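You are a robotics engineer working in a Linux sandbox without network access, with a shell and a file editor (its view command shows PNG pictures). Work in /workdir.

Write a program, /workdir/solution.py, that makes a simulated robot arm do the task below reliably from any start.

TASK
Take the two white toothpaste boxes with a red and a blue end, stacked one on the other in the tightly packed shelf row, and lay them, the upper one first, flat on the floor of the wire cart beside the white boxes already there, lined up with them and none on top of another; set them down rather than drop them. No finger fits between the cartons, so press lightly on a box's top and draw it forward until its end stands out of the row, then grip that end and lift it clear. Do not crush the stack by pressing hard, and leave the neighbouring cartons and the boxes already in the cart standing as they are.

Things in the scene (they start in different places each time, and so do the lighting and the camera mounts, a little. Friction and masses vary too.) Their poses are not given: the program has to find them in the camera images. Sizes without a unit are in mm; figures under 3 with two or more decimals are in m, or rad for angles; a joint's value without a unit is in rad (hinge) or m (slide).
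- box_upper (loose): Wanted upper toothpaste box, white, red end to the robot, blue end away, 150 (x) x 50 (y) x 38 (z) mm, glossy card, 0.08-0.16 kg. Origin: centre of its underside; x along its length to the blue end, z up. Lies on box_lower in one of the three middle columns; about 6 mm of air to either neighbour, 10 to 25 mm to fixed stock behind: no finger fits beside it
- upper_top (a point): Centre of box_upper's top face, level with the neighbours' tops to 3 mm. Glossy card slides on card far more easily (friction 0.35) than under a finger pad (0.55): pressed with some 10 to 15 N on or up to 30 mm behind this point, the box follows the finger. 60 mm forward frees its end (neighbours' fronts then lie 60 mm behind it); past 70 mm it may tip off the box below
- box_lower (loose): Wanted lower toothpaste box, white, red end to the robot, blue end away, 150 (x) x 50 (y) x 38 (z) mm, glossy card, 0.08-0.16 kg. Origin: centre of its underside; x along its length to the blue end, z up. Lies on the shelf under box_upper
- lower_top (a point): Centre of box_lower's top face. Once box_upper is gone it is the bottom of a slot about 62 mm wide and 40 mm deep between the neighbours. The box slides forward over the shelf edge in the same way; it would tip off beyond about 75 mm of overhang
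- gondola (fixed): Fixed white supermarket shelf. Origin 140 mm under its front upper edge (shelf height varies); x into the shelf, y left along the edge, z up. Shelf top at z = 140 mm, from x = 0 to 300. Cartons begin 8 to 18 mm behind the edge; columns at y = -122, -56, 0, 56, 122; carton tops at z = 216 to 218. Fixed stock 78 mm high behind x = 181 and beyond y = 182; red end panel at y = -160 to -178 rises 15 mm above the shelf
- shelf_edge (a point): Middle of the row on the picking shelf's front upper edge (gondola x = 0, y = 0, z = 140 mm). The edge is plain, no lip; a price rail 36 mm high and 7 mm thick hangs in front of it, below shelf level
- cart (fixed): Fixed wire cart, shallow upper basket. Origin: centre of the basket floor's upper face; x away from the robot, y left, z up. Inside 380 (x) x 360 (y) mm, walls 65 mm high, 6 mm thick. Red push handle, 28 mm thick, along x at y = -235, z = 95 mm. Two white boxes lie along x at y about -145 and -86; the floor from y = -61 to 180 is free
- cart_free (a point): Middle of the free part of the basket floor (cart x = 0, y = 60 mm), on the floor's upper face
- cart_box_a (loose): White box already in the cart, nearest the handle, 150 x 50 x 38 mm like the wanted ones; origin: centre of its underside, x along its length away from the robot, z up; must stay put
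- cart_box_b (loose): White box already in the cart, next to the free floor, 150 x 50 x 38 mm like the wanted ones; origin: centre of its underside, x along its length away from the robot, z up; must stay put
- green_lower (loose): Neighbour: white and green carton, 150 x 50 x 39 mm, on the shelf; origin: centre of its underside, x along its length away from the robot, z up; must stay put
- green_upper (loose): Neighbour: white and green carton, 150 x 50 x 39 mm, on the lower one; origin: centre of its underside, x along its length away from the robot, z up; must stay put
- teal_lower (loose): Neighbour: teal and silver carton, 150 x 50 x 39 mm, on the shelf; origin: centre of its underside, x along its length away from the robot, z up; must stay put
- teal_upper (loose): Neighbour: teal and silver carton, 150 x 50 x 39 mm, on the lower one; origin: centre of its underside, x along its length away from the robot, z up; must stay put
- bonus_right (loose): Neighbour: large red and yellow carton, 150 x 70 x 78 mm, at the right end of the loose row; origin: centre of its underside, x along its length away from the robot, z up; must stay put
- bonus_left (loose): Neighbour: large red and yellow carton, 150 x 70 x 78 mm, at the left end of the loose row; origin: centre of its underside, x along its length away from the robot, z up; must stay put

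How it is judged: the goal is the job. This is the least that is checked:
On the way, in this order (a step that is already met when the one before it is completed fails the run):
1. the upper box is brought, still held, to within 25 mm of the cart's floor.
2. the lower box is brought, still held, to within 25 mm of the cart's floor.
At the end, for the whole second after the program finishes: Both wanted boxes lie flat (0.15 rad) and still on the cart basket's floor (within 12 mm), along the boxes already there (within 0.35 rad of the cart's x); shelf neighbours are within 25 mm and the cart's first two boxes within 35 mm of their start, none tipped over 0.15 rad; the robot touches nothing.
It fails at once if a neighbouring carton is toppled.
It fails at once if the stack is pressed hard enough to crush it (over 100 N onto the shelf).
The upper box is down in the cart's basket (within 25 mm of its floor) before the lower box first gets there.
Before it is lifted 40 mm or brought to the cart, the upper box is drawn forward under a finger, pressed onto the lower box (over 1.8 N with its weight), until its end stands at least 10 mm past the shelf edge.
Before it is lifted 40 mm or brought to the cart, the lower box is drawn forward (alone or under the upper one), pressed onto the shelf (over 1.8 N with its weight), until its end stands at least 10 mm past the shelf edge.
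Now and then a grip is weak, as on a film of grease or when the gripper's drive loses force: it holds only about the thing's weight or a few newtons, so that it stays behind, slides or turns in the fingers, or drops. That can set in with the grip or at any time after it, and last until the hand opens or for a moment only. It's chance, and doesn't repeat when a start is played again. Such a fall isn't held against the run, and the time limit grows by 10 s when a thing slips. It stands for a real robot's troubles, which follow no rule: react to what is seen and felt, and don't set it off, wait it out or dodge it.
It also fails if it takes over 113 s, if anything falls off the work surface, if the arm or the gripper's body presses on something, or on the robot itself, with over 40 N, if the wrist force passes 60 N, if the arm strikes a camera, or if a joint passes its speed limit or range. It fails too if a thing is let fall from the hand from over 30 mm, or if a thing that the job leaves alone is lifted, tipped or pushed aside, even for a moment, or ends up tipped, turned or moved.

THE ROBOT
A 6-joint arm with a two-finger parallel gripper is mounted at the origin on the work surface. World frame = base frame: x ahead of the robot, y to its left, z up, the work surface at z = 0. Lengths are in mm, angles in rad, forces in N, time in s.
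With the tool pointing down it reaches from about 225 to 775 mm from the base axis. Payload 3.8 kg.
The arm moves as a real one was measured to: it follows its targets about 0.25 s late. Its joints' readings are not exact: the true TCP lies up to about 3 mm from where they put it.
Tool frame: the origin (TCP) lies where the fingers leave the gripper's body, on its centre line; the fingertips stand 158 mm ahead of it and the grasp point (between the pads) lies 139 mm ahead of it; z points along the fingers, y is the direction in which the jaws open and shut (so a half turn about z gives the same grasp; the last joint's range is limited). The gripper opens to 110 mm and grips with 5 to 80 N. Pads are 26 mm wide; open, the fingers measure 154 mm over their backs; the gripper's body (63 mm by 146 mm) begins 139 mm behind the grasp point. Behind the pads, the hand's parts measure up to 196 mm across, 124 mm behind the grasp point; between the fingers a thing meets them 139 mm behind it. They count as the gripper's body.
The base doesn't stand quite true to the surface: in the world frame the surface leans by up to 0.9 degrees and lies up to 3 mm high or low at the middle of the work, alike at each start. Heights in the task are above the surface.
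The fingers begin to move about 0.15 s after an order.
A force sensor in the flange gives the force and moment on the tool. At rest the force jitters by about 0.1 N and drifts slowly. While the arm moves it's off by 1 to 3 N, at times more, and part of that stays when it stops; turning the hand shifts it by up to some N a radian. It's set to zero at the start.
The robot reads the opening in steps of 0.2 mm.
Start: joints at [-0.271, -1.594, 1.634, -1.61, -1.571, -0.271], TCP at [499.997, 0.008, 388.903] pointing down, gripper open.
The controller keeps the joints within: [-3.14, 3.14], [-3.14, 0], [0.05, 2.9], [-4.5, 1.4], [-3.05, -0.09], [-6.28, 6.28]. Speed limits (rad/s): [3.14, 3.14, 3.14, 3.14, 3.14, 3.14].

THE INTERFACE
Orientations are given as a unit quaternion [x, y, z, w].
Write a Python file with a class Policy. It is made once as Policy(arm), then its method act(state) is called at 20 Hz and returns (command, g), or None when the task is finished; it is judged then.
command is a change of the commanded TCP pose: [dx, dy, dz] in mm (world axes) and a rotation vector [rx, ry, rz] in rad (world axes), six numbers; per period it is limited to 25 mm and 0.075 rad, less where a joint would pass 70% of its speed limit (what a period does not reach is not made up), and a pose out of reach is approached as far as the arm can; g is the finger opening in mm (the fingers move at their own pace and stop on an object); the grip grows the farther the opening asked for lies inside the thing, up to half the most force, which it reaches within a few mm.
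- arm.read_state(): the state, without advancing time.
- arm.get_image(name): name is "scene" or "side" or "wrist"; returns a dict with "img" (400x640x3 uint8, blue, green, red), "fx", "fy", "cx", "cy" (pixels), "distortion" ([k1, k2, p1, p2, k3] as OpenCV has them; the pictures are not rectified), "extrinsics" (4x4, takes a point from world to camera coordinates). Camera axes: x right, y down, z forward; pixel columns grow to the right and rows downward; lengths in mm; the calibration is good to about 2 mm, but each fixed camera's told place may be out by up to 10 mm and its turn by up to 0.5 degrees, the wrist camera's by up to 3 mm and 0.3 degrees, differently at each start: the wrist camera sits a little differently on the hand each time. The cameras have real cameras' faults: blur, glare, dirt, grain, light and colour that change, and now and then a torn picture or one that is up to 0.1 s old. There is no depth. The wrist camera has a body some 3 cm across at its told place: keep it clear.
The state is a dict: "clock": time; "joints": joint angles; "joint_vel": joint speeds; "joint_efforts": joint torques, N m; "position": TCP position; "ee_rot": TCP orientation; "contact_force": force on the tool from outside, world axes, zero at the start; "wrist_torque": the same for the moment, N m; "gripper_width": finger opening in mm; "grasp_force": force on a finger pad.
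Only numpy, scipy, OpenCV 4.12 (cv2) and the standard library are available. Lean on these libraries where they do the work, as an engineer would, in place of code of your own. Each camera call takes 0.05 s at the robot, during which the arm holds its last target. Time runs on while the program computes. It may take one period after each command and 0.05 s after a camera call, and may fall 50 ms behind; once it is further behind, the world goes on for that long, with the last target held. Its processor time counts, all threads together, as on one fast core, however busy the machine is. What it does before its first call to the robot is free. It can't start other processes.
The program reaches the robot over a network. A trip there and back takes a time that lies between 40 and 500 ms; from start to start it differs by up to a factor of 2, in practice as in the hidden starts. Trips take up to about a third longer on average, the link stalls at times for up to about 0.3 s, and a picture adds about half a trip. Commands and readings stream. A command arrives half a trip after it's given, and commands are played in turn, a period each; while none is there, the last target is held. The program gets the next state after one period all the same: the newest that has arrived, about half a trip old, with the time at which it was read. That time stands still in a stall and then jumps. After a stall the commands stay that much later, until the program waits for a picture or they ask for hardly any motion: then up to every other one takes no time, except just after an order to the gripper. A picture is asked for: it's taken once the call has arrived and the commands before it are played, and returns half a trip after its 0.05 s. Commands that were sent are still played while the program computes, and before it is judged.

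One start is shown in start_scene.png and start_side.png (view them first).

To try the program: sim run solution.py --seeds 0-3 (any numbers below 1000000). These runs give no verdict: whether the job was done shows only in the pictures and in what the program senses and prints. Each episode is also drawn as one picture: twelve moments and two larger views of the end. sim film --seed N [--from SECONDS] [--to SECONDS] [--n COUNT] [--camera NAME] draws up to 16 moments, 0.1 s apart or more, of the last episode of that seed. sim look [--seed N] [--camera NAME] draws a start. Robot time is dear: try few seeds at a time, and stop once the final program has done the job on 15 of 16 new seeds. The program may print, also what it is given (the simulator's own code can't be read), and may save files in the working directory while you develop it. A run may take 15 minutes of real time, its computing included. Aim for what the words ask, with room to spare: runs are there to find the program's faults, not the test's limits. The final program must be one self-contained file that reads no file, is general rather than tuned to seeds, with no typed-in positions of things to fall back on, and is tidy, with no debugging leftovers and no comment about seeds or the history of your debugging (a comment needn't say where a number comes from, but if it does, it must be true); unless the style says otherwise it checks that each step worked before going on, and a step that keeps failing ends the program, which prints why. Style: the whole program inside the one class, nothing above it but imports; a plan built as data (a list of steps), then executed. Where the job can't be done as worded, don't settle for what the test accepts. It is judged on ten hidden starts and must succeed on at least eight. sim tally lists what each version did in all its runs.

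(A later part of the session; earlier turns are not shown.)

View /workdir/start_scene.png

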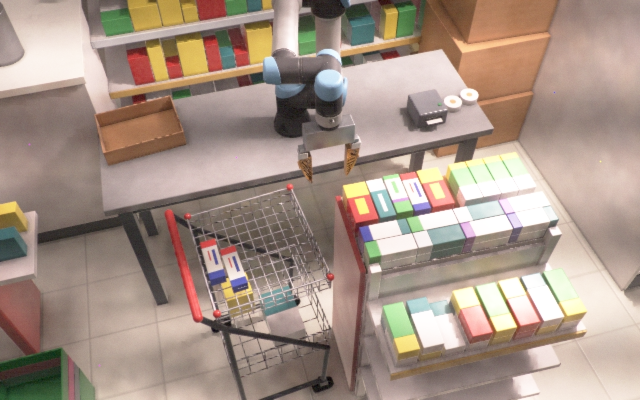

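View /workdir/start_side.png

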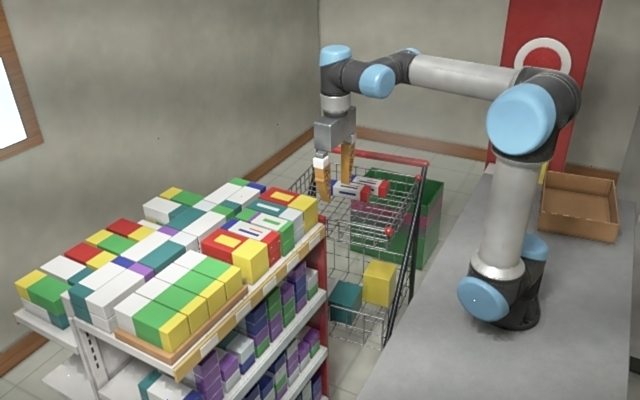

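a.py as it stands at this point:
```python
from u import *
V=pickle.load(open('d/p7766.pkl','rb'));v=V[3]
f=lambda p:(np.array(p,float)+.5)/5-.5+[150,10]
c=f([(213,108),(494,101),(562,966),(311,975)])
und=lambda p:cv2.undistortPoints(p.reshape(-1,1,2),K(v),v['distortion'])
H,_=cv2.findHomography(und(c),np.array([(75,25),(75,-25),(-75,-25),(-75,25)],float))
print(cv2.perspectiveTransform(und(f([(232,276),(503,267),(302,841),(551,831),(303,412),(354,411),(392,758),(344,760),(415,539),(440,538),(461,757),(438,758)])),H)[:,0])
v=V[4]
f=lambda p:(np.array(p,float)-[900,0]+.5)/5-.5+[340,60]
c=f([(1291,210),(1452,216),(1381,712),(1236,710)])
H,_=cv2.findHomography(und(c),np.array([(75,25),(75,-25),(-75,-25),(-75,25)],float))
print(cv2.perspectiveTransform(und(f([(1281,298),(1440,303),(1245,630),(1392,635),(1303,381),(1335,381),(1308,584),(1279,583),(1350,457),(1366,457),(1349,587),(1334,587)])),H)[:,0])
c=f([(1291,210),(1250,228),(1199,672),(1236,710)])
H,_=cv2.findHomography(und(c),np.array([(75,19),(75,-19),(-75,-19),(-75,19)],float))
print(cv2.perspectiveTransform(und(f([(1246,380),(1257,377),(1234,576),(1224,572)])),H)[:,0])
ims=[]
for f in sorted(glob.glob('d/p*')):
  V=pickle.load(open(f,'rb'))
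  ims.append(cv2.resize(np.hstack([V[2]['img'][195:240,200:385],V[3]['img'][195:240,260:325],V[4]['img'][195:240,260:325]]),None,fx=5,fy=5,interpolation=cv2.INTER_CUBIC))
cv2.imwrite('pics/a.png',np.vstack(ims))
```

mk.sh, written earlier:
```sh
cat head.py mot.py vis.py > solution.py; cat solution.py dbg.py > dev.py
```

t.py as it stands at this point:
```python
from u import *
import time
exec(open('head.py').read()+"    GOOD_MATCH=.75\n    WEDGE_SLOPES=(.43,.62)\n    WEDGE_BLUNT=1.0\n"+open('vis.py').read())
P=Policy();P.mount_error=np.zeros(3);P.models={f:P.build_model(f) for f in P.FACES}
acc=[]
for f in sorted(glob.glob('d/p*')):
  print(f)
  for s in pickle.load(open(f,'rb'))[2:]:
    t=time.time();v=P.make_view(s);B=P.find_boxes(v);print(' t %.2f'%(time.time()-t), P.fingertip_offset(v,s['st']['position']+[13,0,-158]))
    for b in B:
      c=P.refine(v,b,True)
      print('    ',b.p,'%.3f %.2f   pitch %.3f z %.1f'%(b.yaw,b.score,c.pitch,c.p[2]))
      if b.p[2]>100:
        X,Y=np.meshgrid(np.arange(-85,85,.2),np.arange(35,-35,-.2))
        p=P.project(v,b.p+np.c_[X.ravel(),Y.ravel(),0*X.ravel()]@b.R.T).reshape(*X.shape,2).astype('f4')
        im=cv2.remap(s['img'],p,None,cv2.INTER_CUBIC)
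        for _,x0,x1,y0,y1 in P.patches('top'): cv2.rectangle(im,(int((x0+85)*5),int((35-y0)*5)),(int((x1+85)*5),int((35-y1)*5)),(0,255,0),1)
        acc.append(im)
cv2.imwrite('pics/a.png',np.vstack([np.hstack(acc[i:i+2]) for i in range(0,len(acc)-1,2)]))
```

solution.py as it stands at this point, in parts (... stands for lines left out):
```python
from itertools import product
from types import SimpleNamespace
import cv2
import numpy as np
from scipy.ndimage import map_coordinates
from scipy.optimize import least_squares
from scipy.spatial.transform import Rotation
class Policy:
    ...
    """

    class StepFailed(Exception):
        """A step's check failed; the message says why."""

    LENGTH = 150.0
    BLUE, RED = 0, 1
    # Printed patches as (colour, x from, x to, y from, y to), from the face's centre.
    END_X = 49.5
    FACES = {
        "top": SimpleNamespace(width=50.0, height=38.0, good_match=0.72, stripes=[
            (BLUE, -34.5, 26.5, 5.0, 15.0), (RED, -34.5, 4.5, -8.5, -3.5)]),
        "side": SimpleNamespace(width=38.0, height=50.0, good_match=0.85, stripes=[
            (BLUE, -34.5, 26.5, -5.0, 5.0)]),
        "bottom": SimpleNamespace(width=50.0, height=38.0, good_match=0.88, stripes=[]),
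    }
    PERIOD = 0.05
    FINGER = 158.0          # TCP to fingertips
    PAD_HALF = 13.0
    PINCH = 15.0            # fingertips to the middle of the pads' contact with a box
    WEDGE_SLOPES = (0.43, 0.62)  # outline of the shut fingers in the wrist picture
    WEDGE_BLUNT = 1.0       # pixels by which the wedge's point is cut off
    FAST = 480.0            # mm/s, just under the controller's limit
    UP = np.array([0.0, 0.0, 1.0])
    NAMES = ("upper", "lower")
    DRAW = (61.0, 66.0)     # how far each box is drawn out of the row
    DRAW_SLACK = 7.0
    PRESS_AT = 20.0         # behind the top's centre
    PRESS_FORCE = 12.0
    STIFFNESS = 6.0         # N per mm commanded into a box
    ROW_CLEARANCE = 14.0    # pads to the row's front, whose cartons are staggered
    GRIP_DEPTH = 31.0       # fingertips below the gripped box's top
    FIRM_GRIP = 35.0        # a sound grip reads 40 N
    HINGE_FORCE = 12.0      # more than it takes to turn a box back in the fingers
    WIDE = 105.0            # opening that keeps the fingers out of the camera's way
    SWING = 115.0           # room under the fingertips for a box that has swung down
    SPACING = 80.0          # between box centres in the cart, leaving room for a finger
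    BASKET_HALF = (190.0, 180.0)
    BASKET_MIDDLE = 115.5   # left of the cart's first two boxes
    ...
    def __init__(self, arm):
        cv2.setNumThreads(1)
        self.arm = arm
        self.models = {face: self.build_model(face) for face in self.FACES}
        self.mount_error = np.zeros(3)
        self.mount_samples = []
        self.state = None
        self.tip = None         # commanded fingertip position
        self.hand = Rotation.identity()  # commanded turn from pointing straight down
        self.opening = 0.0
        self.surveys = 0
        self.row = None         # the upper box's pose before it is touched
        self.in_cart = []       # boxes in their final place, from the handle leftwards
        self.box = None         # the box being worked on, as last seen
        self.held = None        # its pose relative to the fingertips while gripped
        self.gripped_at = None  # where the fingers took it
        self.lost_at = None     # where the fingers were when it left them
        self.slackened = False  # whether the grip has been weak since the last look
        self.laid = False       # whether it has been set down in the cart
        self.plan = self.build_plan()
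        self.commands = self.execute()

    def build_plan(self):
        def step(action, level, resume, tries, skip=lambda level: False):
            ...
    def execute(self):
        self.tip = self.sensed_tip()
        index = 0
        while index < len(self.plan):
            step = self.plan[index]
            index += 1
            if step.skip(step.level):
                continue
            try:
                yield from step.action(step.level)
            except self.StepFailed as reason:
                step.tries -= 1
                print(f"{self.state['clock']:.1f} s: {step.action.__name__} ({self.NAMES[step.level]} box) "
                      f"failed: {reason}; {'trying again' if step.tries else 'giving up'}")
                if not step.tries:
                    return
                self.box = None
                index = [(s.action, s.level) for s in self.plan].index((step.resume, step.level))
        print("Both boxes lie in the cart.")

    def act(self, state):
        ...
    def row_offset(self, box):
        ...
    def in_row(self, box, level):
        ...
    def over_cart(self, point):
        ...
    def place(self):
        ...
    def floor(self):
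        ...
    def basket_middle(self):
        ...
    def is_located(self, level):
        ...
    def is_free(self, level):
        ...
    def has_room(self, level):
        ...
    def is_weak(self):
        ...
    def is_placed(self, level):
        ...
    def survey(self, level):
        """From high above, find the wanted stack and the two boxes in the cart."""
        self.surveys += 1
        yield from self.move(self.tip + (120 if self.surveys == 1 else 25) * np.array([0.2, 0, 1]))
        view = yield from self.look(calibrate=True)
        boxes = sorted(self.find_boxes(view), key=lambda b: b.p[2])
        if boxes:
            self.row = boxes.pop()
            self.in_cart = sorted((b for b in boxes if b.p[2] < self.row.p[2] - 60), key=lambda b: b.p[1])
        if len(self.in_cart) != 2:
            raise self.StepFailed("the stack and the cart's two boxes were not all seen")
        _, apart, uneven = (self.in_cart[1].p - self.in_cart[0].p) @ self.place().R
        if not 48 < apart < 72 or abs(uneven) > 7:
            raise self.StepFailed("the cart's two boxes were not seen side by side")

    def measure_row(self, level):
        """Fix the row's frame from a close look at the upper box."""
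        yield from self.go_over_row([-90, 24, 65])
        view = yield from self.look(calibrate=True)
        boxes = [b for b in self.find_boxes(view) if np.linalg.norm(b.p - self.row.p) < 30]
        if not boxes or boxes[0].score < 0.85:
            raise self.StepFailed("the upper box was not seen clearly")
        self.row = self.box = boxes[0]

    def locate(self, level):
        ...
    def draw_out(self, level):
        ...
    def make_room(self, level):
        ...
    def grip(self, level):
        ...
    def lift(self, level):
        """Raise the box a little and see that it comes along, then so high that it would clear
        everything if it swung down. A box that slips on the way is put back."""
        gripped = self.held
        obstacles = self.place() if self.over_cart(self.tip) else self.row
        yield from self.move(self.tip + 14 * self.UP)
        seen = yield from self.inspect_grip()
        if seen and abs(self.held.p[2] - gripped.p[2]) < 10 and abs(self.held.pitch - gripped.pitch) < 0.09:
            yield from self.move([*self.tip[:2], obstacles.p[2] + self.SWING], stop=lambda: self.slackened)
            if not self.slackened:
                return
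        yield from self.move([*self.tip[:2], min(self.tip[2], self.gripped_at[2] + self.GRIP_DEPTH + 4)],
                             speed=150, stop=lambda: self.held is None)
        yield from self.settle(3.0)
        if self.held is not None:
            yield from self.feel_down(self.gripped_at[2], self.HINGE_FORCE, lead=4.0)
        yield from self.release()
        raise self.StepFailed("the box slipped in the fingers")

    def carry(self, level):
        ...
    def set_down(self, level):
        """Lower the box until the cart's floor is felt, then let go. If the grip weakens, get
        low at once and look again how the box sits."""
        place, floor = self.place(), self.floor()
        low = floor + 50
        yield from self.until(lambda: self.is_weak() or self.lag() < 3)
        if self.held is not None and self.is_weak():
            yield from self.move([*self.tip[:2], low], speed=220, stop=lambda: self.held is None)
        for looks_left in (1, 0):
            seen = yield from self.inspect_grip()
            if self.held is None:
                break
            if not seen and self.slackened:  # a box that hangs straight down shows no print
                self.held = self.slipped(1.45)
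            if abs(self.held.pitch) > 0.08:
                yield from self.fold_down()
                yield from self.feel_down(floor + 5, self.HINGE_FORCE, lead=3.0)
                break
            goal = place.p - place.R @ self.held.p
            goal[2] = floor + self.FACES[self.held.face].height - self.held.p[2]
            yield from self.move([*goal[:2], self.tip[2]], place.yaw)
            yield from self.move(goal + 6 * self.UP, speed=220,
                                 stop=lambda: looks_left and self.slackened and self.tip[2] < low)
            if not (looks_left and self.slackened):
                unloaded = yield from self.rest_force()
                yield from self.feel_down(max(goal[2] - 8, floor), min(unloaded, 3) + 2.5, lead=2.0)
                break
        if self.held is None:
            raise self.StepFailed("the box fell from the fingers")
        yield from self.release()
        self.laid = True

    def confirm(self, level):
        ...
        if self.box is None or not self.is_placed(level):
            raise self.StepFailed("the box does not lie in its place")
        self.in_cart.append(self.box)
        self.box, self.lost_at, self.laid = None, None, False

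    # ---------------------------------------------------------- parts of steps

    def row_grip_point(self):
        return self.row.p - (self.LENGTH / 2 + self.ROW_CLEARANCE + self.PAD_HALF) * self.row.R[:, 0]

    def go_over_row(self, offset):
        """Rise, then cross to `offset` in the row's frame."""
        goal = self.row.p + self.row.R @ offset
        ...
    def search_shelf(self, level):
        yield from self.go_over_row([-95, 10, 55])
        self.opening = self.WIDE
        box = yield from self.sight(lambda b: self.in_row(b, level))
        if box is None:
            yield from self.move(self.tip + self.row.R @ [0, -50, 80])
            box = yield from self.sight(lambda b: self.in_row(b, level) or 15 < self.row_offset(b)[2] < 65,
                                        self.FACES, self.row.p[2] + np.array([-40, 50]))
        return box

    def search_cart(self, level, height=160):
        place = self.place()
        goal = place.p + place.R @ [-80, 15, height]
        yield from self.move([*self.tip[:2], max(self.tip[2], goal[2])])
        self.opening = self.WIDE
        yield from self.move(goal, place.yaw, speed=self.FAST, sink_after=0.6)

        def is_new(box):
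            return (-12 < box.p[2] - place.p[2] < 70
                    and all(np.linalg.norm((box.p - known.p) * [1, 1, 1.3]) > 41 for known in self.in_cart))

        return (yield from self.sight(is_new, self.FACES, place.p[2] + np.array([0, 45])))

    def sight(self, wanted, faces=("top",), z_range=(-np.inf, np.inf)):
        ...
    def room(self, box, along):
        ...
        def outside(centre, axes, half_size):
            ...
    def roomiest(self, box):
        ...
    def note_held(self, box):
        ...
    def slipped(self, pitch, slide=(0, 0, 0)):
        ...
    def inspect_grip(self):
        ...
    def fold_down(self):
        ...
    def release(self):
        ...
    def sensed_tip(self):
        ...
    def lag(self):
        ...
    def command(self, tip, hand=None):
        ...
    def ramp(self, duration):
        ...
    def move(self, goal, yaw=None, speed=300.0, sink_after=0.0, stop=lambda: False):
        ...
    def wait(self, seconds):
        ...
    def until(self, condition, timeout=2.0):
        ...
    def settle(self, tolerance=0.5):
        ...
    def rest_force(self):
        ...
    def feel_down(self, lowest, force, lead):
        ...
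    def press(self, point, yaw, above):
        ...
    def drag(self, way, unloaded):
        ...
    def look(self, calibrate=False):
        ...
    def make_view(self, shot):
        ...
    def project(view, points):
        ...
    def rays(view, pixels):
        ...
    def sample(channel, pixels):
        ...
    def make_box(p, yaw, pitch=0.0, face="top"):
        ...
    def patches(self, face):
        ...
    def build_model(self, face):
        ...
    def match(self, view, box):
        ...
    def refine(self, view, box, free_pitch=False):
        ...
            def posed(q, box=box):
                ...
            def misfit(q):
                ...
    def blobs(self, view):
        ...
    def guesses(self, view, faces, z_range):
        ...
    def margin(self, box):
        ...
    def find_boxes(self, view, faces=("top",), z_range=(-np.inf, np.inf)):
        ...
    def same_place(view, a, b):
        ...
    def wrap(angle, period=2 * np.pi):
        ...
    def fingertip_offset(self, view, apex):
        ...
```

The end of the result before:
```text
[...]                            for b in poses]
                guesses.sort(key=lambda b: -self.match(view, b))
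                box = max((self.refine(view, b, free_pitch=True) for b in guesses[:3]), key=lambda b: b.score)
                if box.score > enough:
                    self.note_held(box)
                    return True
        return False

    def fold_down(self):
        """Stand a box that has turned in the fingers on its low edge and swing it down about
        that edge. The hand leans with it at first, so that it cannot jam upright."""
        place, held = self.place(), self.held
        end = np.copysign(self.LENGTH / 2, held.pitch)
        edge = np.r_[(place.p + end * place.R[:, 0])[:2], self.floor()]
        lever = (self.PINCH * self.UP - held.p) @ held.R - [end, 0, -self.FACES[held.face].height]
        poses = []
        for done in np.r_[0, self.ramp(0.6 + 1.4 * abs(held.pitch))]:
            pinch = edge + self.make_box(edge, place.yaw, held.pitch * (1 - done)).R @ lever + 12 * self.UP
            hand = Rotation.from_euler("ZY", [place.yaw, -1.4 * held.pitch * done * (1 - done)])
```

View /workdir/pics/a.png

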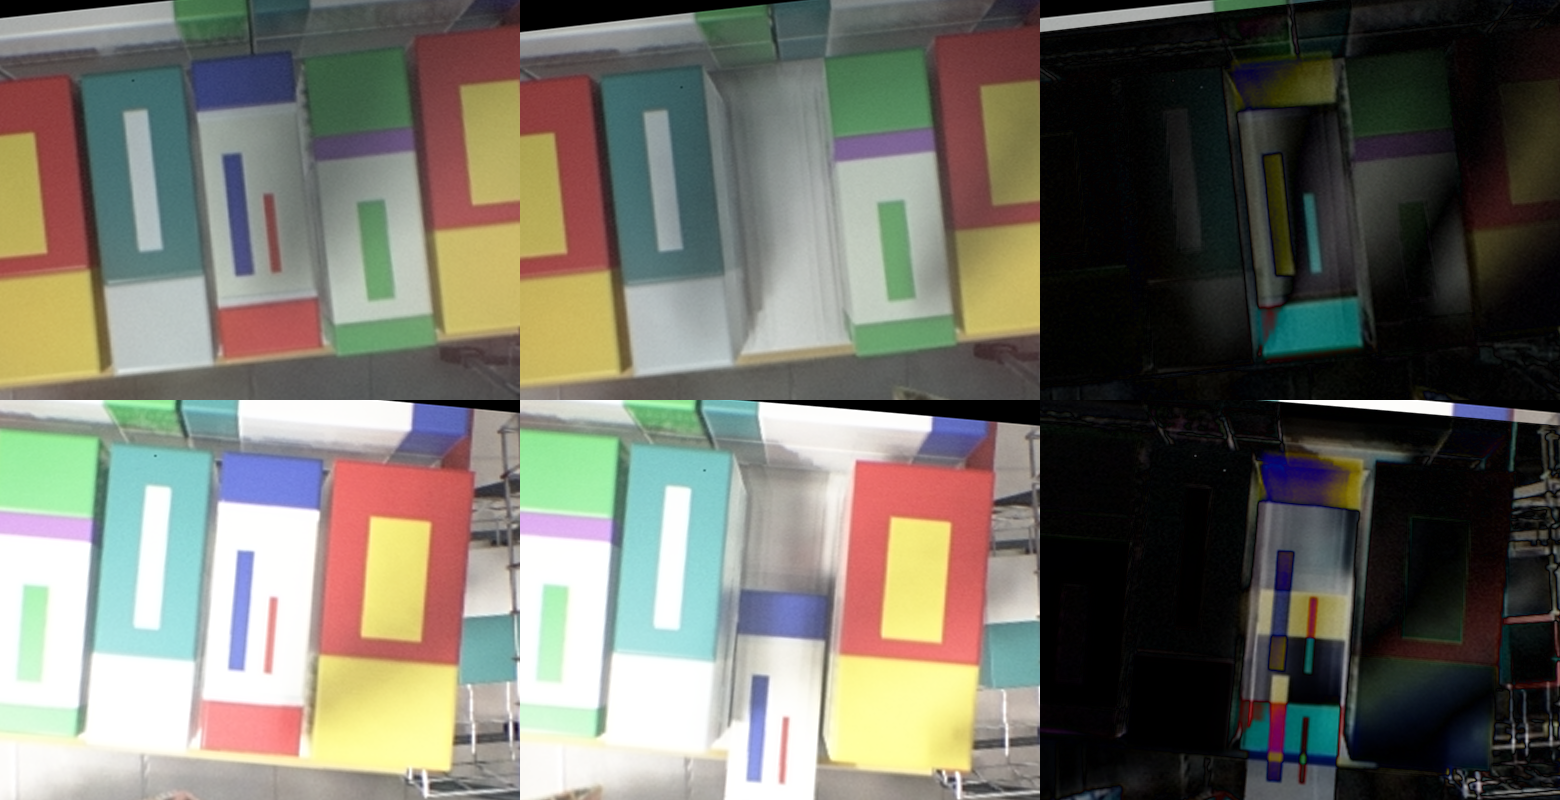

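```bash
cd /workdir; python3 - <<'E'
def rep(a,b):
    global s
    assert s.count(a)==1,(s.count(a),a)
    s=s.replace(a,b)
s=open('mot.py').read()
rep("        self.surveys = 0\n","        self.failures = 0\n")
rep('''        self.surveys += 1
        yield from self.move(self.tip + (120 if self.surveys == 1 else 25) * np.array([0.2, 0, 1]))
''','''        rise = 25 if self.failures else 120
        yield from self.move(self.tip + [rise / 5, 2 * self.sidestep(), rise])
''')
rep("                step.tries -= 1\n","                step.tries -= 1\n                self.failures += 1\n")
rep("[-90, 24, 65]","[-90, 24 + self.sidestep(), 65]")
rep("[-95, 10, 55]","[-95, 10 + self.sidestep(), 55]")
rep("[-80, 15, height]","[-80, 15 + self.sidestep(), height]")
rep("boxes[0].score < 0.85","boxes[0].score < 0.8")
rep('''    def row_grip_point(self''','''    def sidestep(self):
        """A sideways shift of the viewpoint that changes with each failure, to get out of glare."""
        return (0, -25, 20)[self.failures % 3]

    def row_grip_point(self''')
rep('''        seen = yield from self.inspect_grip()
        if seen and abs(self.held.p[2] - gripped.p[2]) < 10 and abs(self.held.pitch - gripped.pitch) < 0.09:
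''','''        yield from self.inspect_grip()
        if self.held and abs(self.held.p[2] - gripped.p[2]) < 9 and abs(self.held.pitch - gripped.pitch) < 0.09:
''')
rep("            if not self.slackened:\n                return","            if self.held and not self.slackened:\n                return")
rep("self.tip + 14 * self.UP","self.tip + 15 * self.UP")
open('mot.py','w').write(s)
s=open('head.py').read()
rep('''    # Printed patches as (colour, x from, x to, y from, y to), from the face's centre.
    END_X = 49.5
''','''    END_X = 49.5            # from a face's centre to where its coloured ends begin
    # Stripes are (colour, x from, x to, y from, y to), from the face's centre.
''')
open('head.py','w').write(s)
E
sh mk.sh; sim run solution.py --seeds 100-107
cat > ends.py <<'E'
import cv2,glob,sys,os,numpy as np
I=[]
for s in range(int(sys.argv[1]),int(sys.argv[2])+1):
    im=cv2.imread(max(glob.glob('pics/film_*_%d.png'%s),key=os.path.getmtime))[675:]; cv2.putText(im,str(s),(5,60),0,1.2,(0,255,255),3); I.append(cv2.resize(im,None,fx=.8,fy=.8,interpolation=cv2.INTER_AREA))
cv2.imwrite('pics/a.png',np.vstack([np.hstack(I[i:i+2]) for i in range(0,len(I),2)]))
E
python3 ends.py 100 107
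```

View /workdir/pics/a.png

```text
seed 100: ran (46.99 s, 0.62 s of it while the program computed)
  peaks (forces smoothed over 0.04 s; joint_speed as a share of its limit): {'wrist_N': 13.66, 'joint_speed': 0.32}
  printed:
    Both boxes lie in the cart.
seed 101: ran (51.56 s, 0.47 s of it while the program computed)
  peaks (forces smoothed over 0.04 s; joint_speed as a share of its limit): {'wrist_N': 19.07, 'joint_speed': 0.28}
  printed:
    Both boxes lie in the cart.
seed 102: ran (48.84 s, 0.31 s of it while the program computed)
  peaks (forces smoothed over 0.04 s; joint_speed as a share of its limit): {'wrist_N': 13.67, 'joint_speed': 0.29}
  printed:
    Both boxes lie in the cart.
seed 103: ran (54.77 s, 0.58 s of it while the program computed)
  peaks (forces smoothed over 0.04 s; joint_speed as a share of its limit): {'wrist_N': 14.78, 'joint_speed': 0.24}
  printed:
    35.4 s: grip (lower box) failed: poor grip (5 N at 50 mm); trying again
    Both boxes lie in the cart.
seed 104: ran (48.27 s, 0.7 s of it while the program computed)
  peaks (forces smoothed over 0.04 s; joint_speed as a share of its limit): {'wrist_N': 15.22, 'joint_speed': 0.3}
  printed:
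    Both boxes lie in the cart.
seed 105: ran (50.95 s, 0.37 s of it while the program computed)
  peaks (forces smoothed over 0.04 s; joint_speed as a share of its limit): {'wrist_N': 14.19, 'joint_speed': 0.31}
  printed:
    Both boxes lie in the cart.
seed 106: ran (51.0 s, 0.56 s of it while the program computed)
  peaks (forces smoothed over 0.04 s; joint_speed as a share of its limit): {'wrist_N': 15.81, 'joint_speed': 0.28}
  printed:
    Both boxes lie in the cart.
seed 107: ran (55.74 s, 1.26 s of it while the program computed)
  peaks (forces smoothed over 0.04 s; joint_speed as a share of its limit): {'wrist_N': 13.79, 'joint_speed': 0.3}
  printed:
    Both boxes lie in the cart.
seed 100 drawn, picture: /workdir/pics/film_35_100.png
seed 101 drawn, picture: /workdir/pics/film_35_101.png
seed 102 drawn, picture: /workdir/pics/film_35_102.png
seed 103 drawn, picture: /workdir/pics/film_35_103.png
seed 104 drawn, picture: /workdir/pics/film_35_104.png
seed 105 drawn, picture: /workdir/pics/film_35_105.png
seed 106 drawn, picture: /workdir/pics/film_35_106.png
seed 107 drawn, picture: /workdir/pics/film_35_107.png
8 run
```

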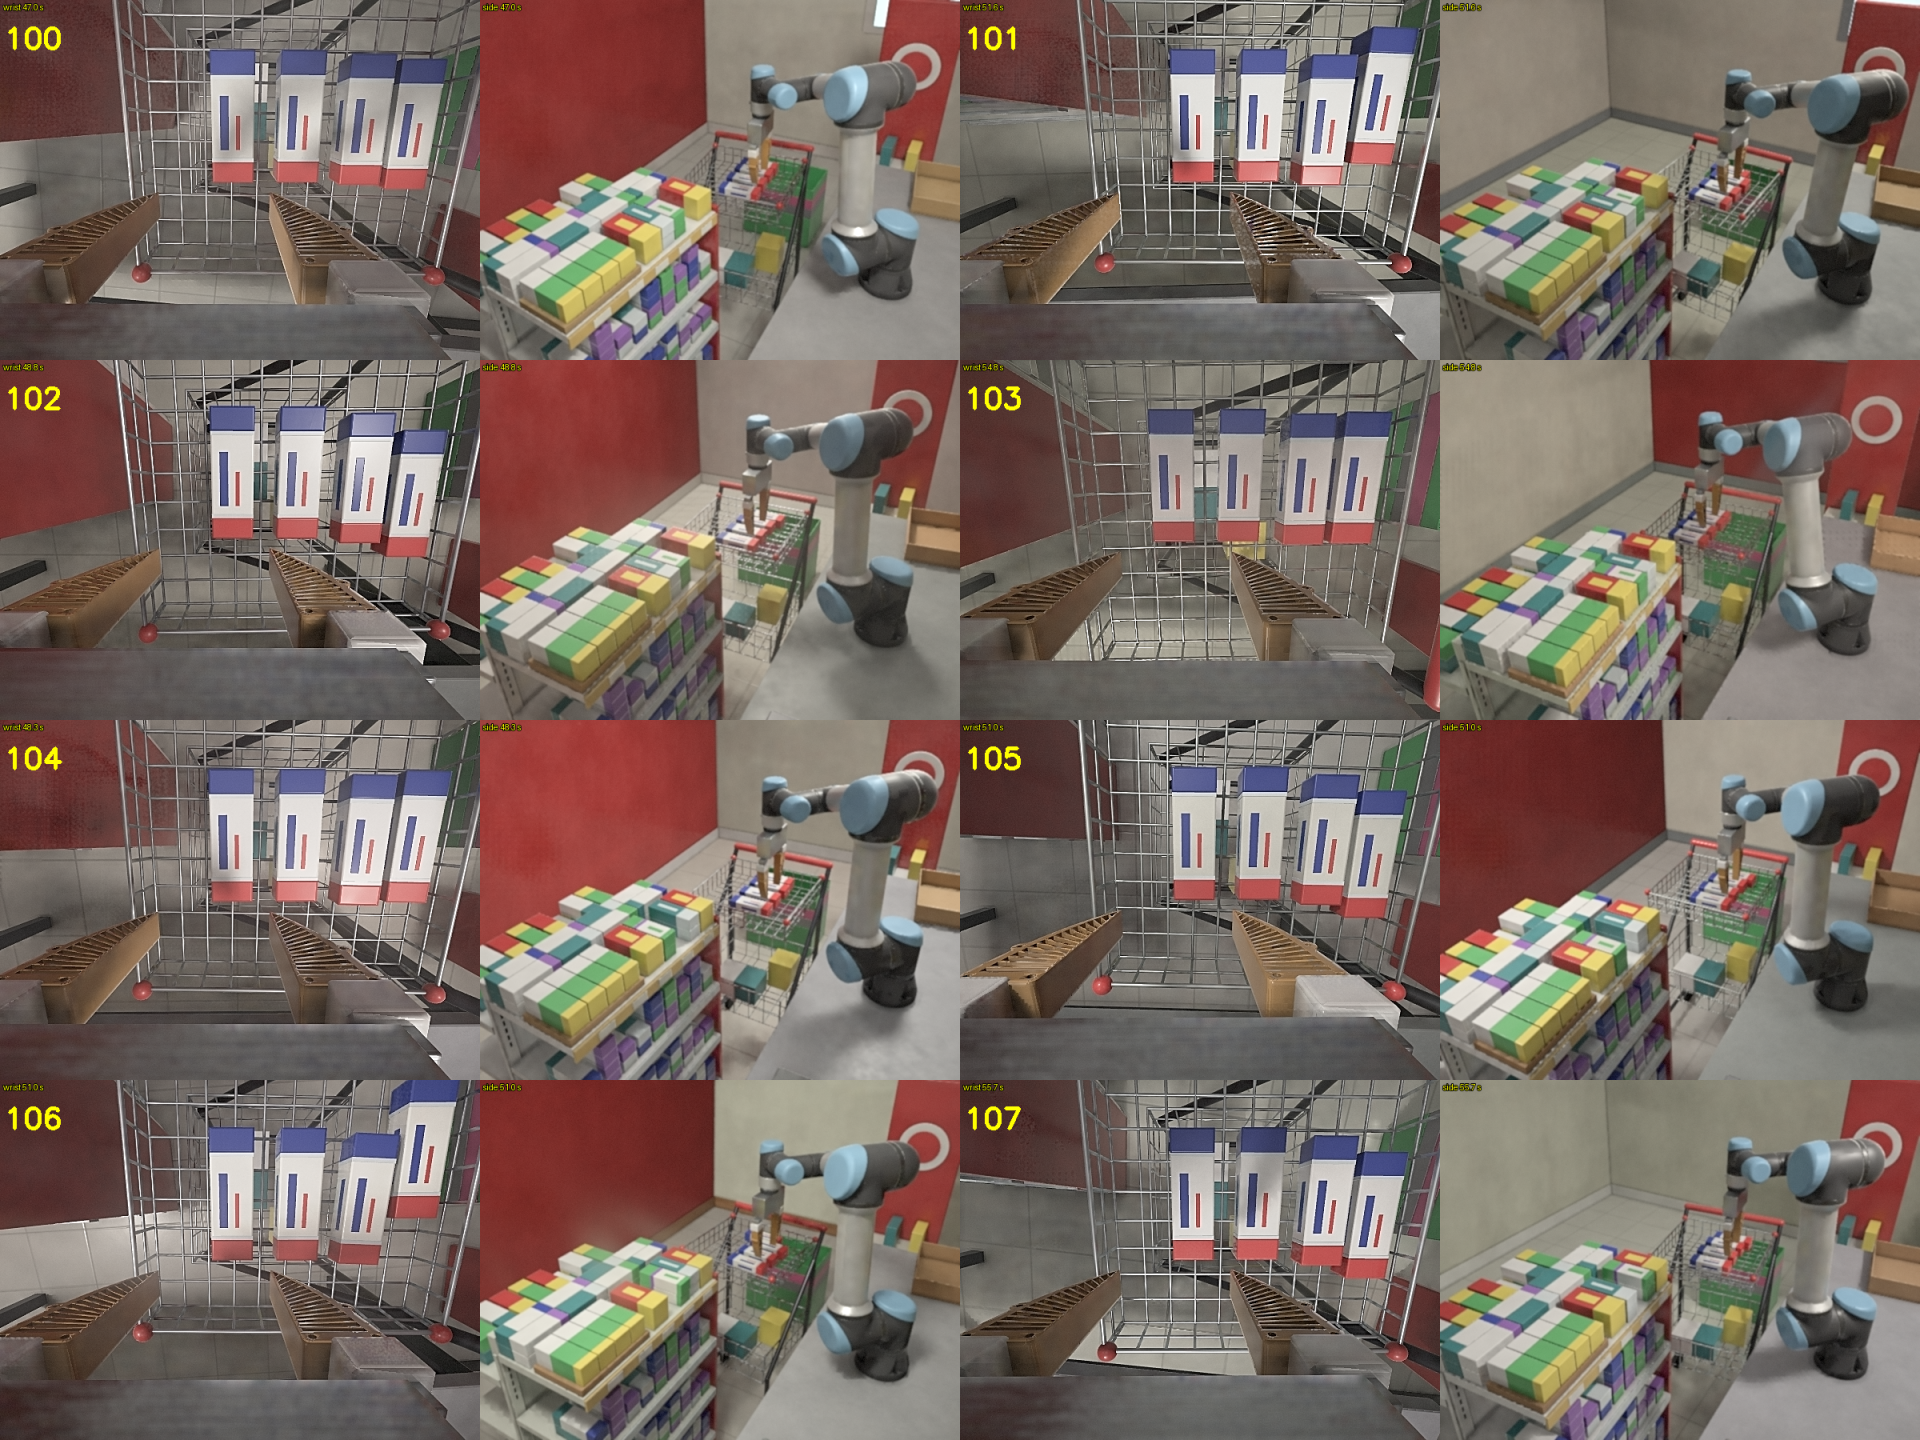

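```bash
cd /workdir; sim run solution.py --seeds 108-115 | grep -v drawn,; python3 ends.py 108 115; sim tally
```

View /workdir/pics/a.png

```text
seed 108: ran (47.68 s, 0.29 s of it while the program computed)
  peaks (forces smoothed over 0.04 s; joint_speed as a share of its limit): {'wrist_N': 12.42, 'joint_speed': 0.33}
  printed:
    Both boxes lie in the cart.
seed 109: ran (50.83 s, 1.4 s of it while the program computed)
  peaks (forces smoothed over 0.04 s; joint_speed as a share of its limit): {'wrist_N': 13.55, 'joint_speed': 0.29}
  printed:
    1.9 s: survey (upper box) failed: the stack and the cart's two boxes were not all seen; trying again
    Both boxes lie in the cart.
seed 110: ran (51.87 s, 0.6 s of it while the program computed)
  peaks (forces smoothed over 0.04 s; joint_speed as a share of its limit): {'wrist_N': 15.84, 'joint_speed': 0.27}
  printed:
    Both boxes lie in the cart.
seed 111: ran (50.23 s, 0.85 s of it while the program computed)
  peaks (forces smoothed over 0.04 s; joint_speed as a share of its limit): {'wrist_N': 13.46, 'joint_speed': 0.3}
  printed:
    Both boxes lie in the cart.
seed 112: ran (49.8 s, 0.55 s of it while the program computed)
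  peaks (forces smoothed over 0.04 s; joint_speed as a share of its limit): {'wrist_N': 17.24, 'joint_speed': 0.33}
  printed:
    Both boxes lie in the cart.
seed 113: ran (58.67 s, 0.33 s of it while the program computed)
  peaks (forces smoothed over 0.04 s; joint_speed as a share of its limit): {'wrist_N': 19.09, 'joint_speed': 0.29}
  printed:
    38.2 s: grip (lower box) failed: poor grip (2 N at 50 mm); trying again
    Both boxes lie in the cart.
seed 114: ran (50.47 s, 0.54 s of it while the program computed)
  peaks (forces smoothed over 0.04 s; joint_speed as a share of its limit): {'wrist_N': 14.24, 'joint_speed': 0.28}
  printed:
    Both boxes lie in the cart.
seed 115: ran (47.88 s, 1.04 s of it while the program computed)
  peaks (forces smoothed over 0.04 s; joint_speed as a share of its limit): {'wrist_N': 14.61, 'joint_speed': 0.31}
  printed:
    Both boxes lie in the cart.
8 run
versions 1-1: 1 runs
version 2, probe.py: 6 runs, on seeds 0-5; peak wrist force 1 N, highest fall 0 mm, largest shift of a thing to be left alone 0 mm
version 3, dev.py: 1 runs, on seeds 0; peak wrist force 19 N, highest fall 0 mm, largest shift of a thing to be left alone 0 mm
version 4, dev.py: 4 runs, on seeds 1-4; peak wrist force 15 N, highest fall 0 mm, largest shift of a thing to be left alone 0 mm
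version 5, devi.py: 3 runs, on seeds 0-2; peak wrist force 30 N, highest fall 99 mm, largest shift of a thing to be left alone 2 mm
version 6, devi.py: 4 runs, on seeds 0-3; peak wrist force 27 N, highest fall 911 mm, largest shift of a thing to be left alone 7 mm
version 7, devi.py: 2 runs, on seeds 0-1; peak wrist force 15 N, highest fall 33 mm, largest shift of a thing to be left alone 0 mm
version 8, devi.py: 2 runs, on seeds 1-2; peak wrist force 15 N, highest fall 16 mm, largest shift of a thing to be left alone 0 mm
version 9, devi.py: 1 runs, on seeds 1; peak wrist force 31 N, highest fall 12 mm, largest shift of a thing to be left alone 0 mm
version 10, devi.py: 1 runs, on seeds 1; peak wrist force 12 N, highest fall 2 mm, largest shift of a thing to be left alone 0 mm
version 11, devi.py: 1 runs, on seeds 1; peak wrist force 15 N, highest fall 3 mm, largest shift of a thing to be left alone 0 mm
version 12, devi.py: 1 runs, on seeds 1; peak wrist force 13 N, highest fall 20 mm, largest shift of a thing to be left alone 0 mm
version 13, solution.py as it stands: 16 runs, on seeds 100-115; peak wrist force 19 N, highest fall 0 mm, largest shift of a thing to be left alone 0 mm
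```

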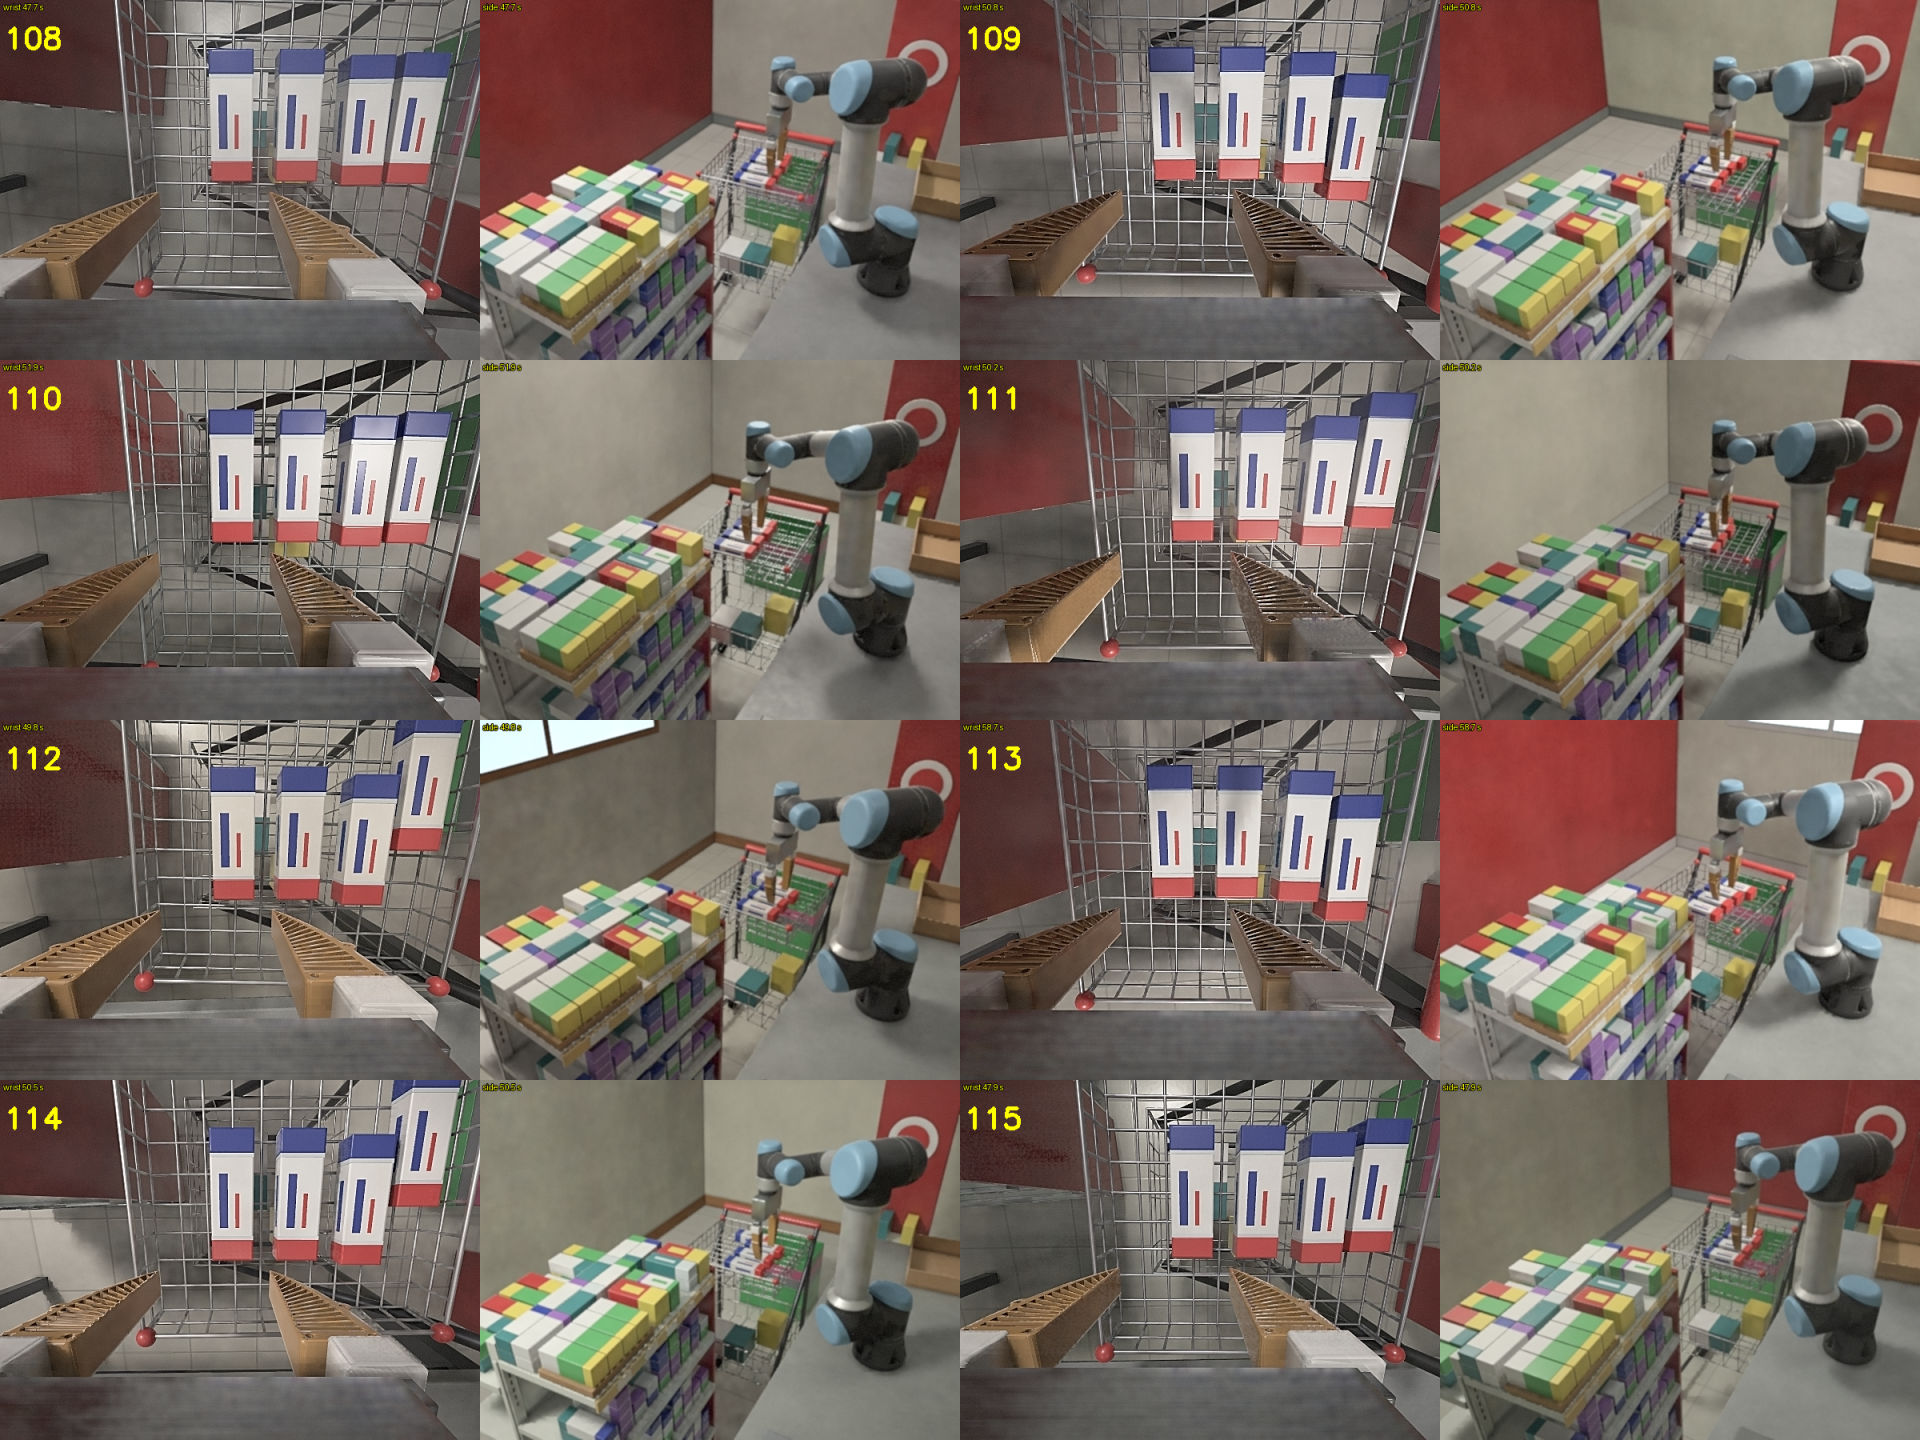

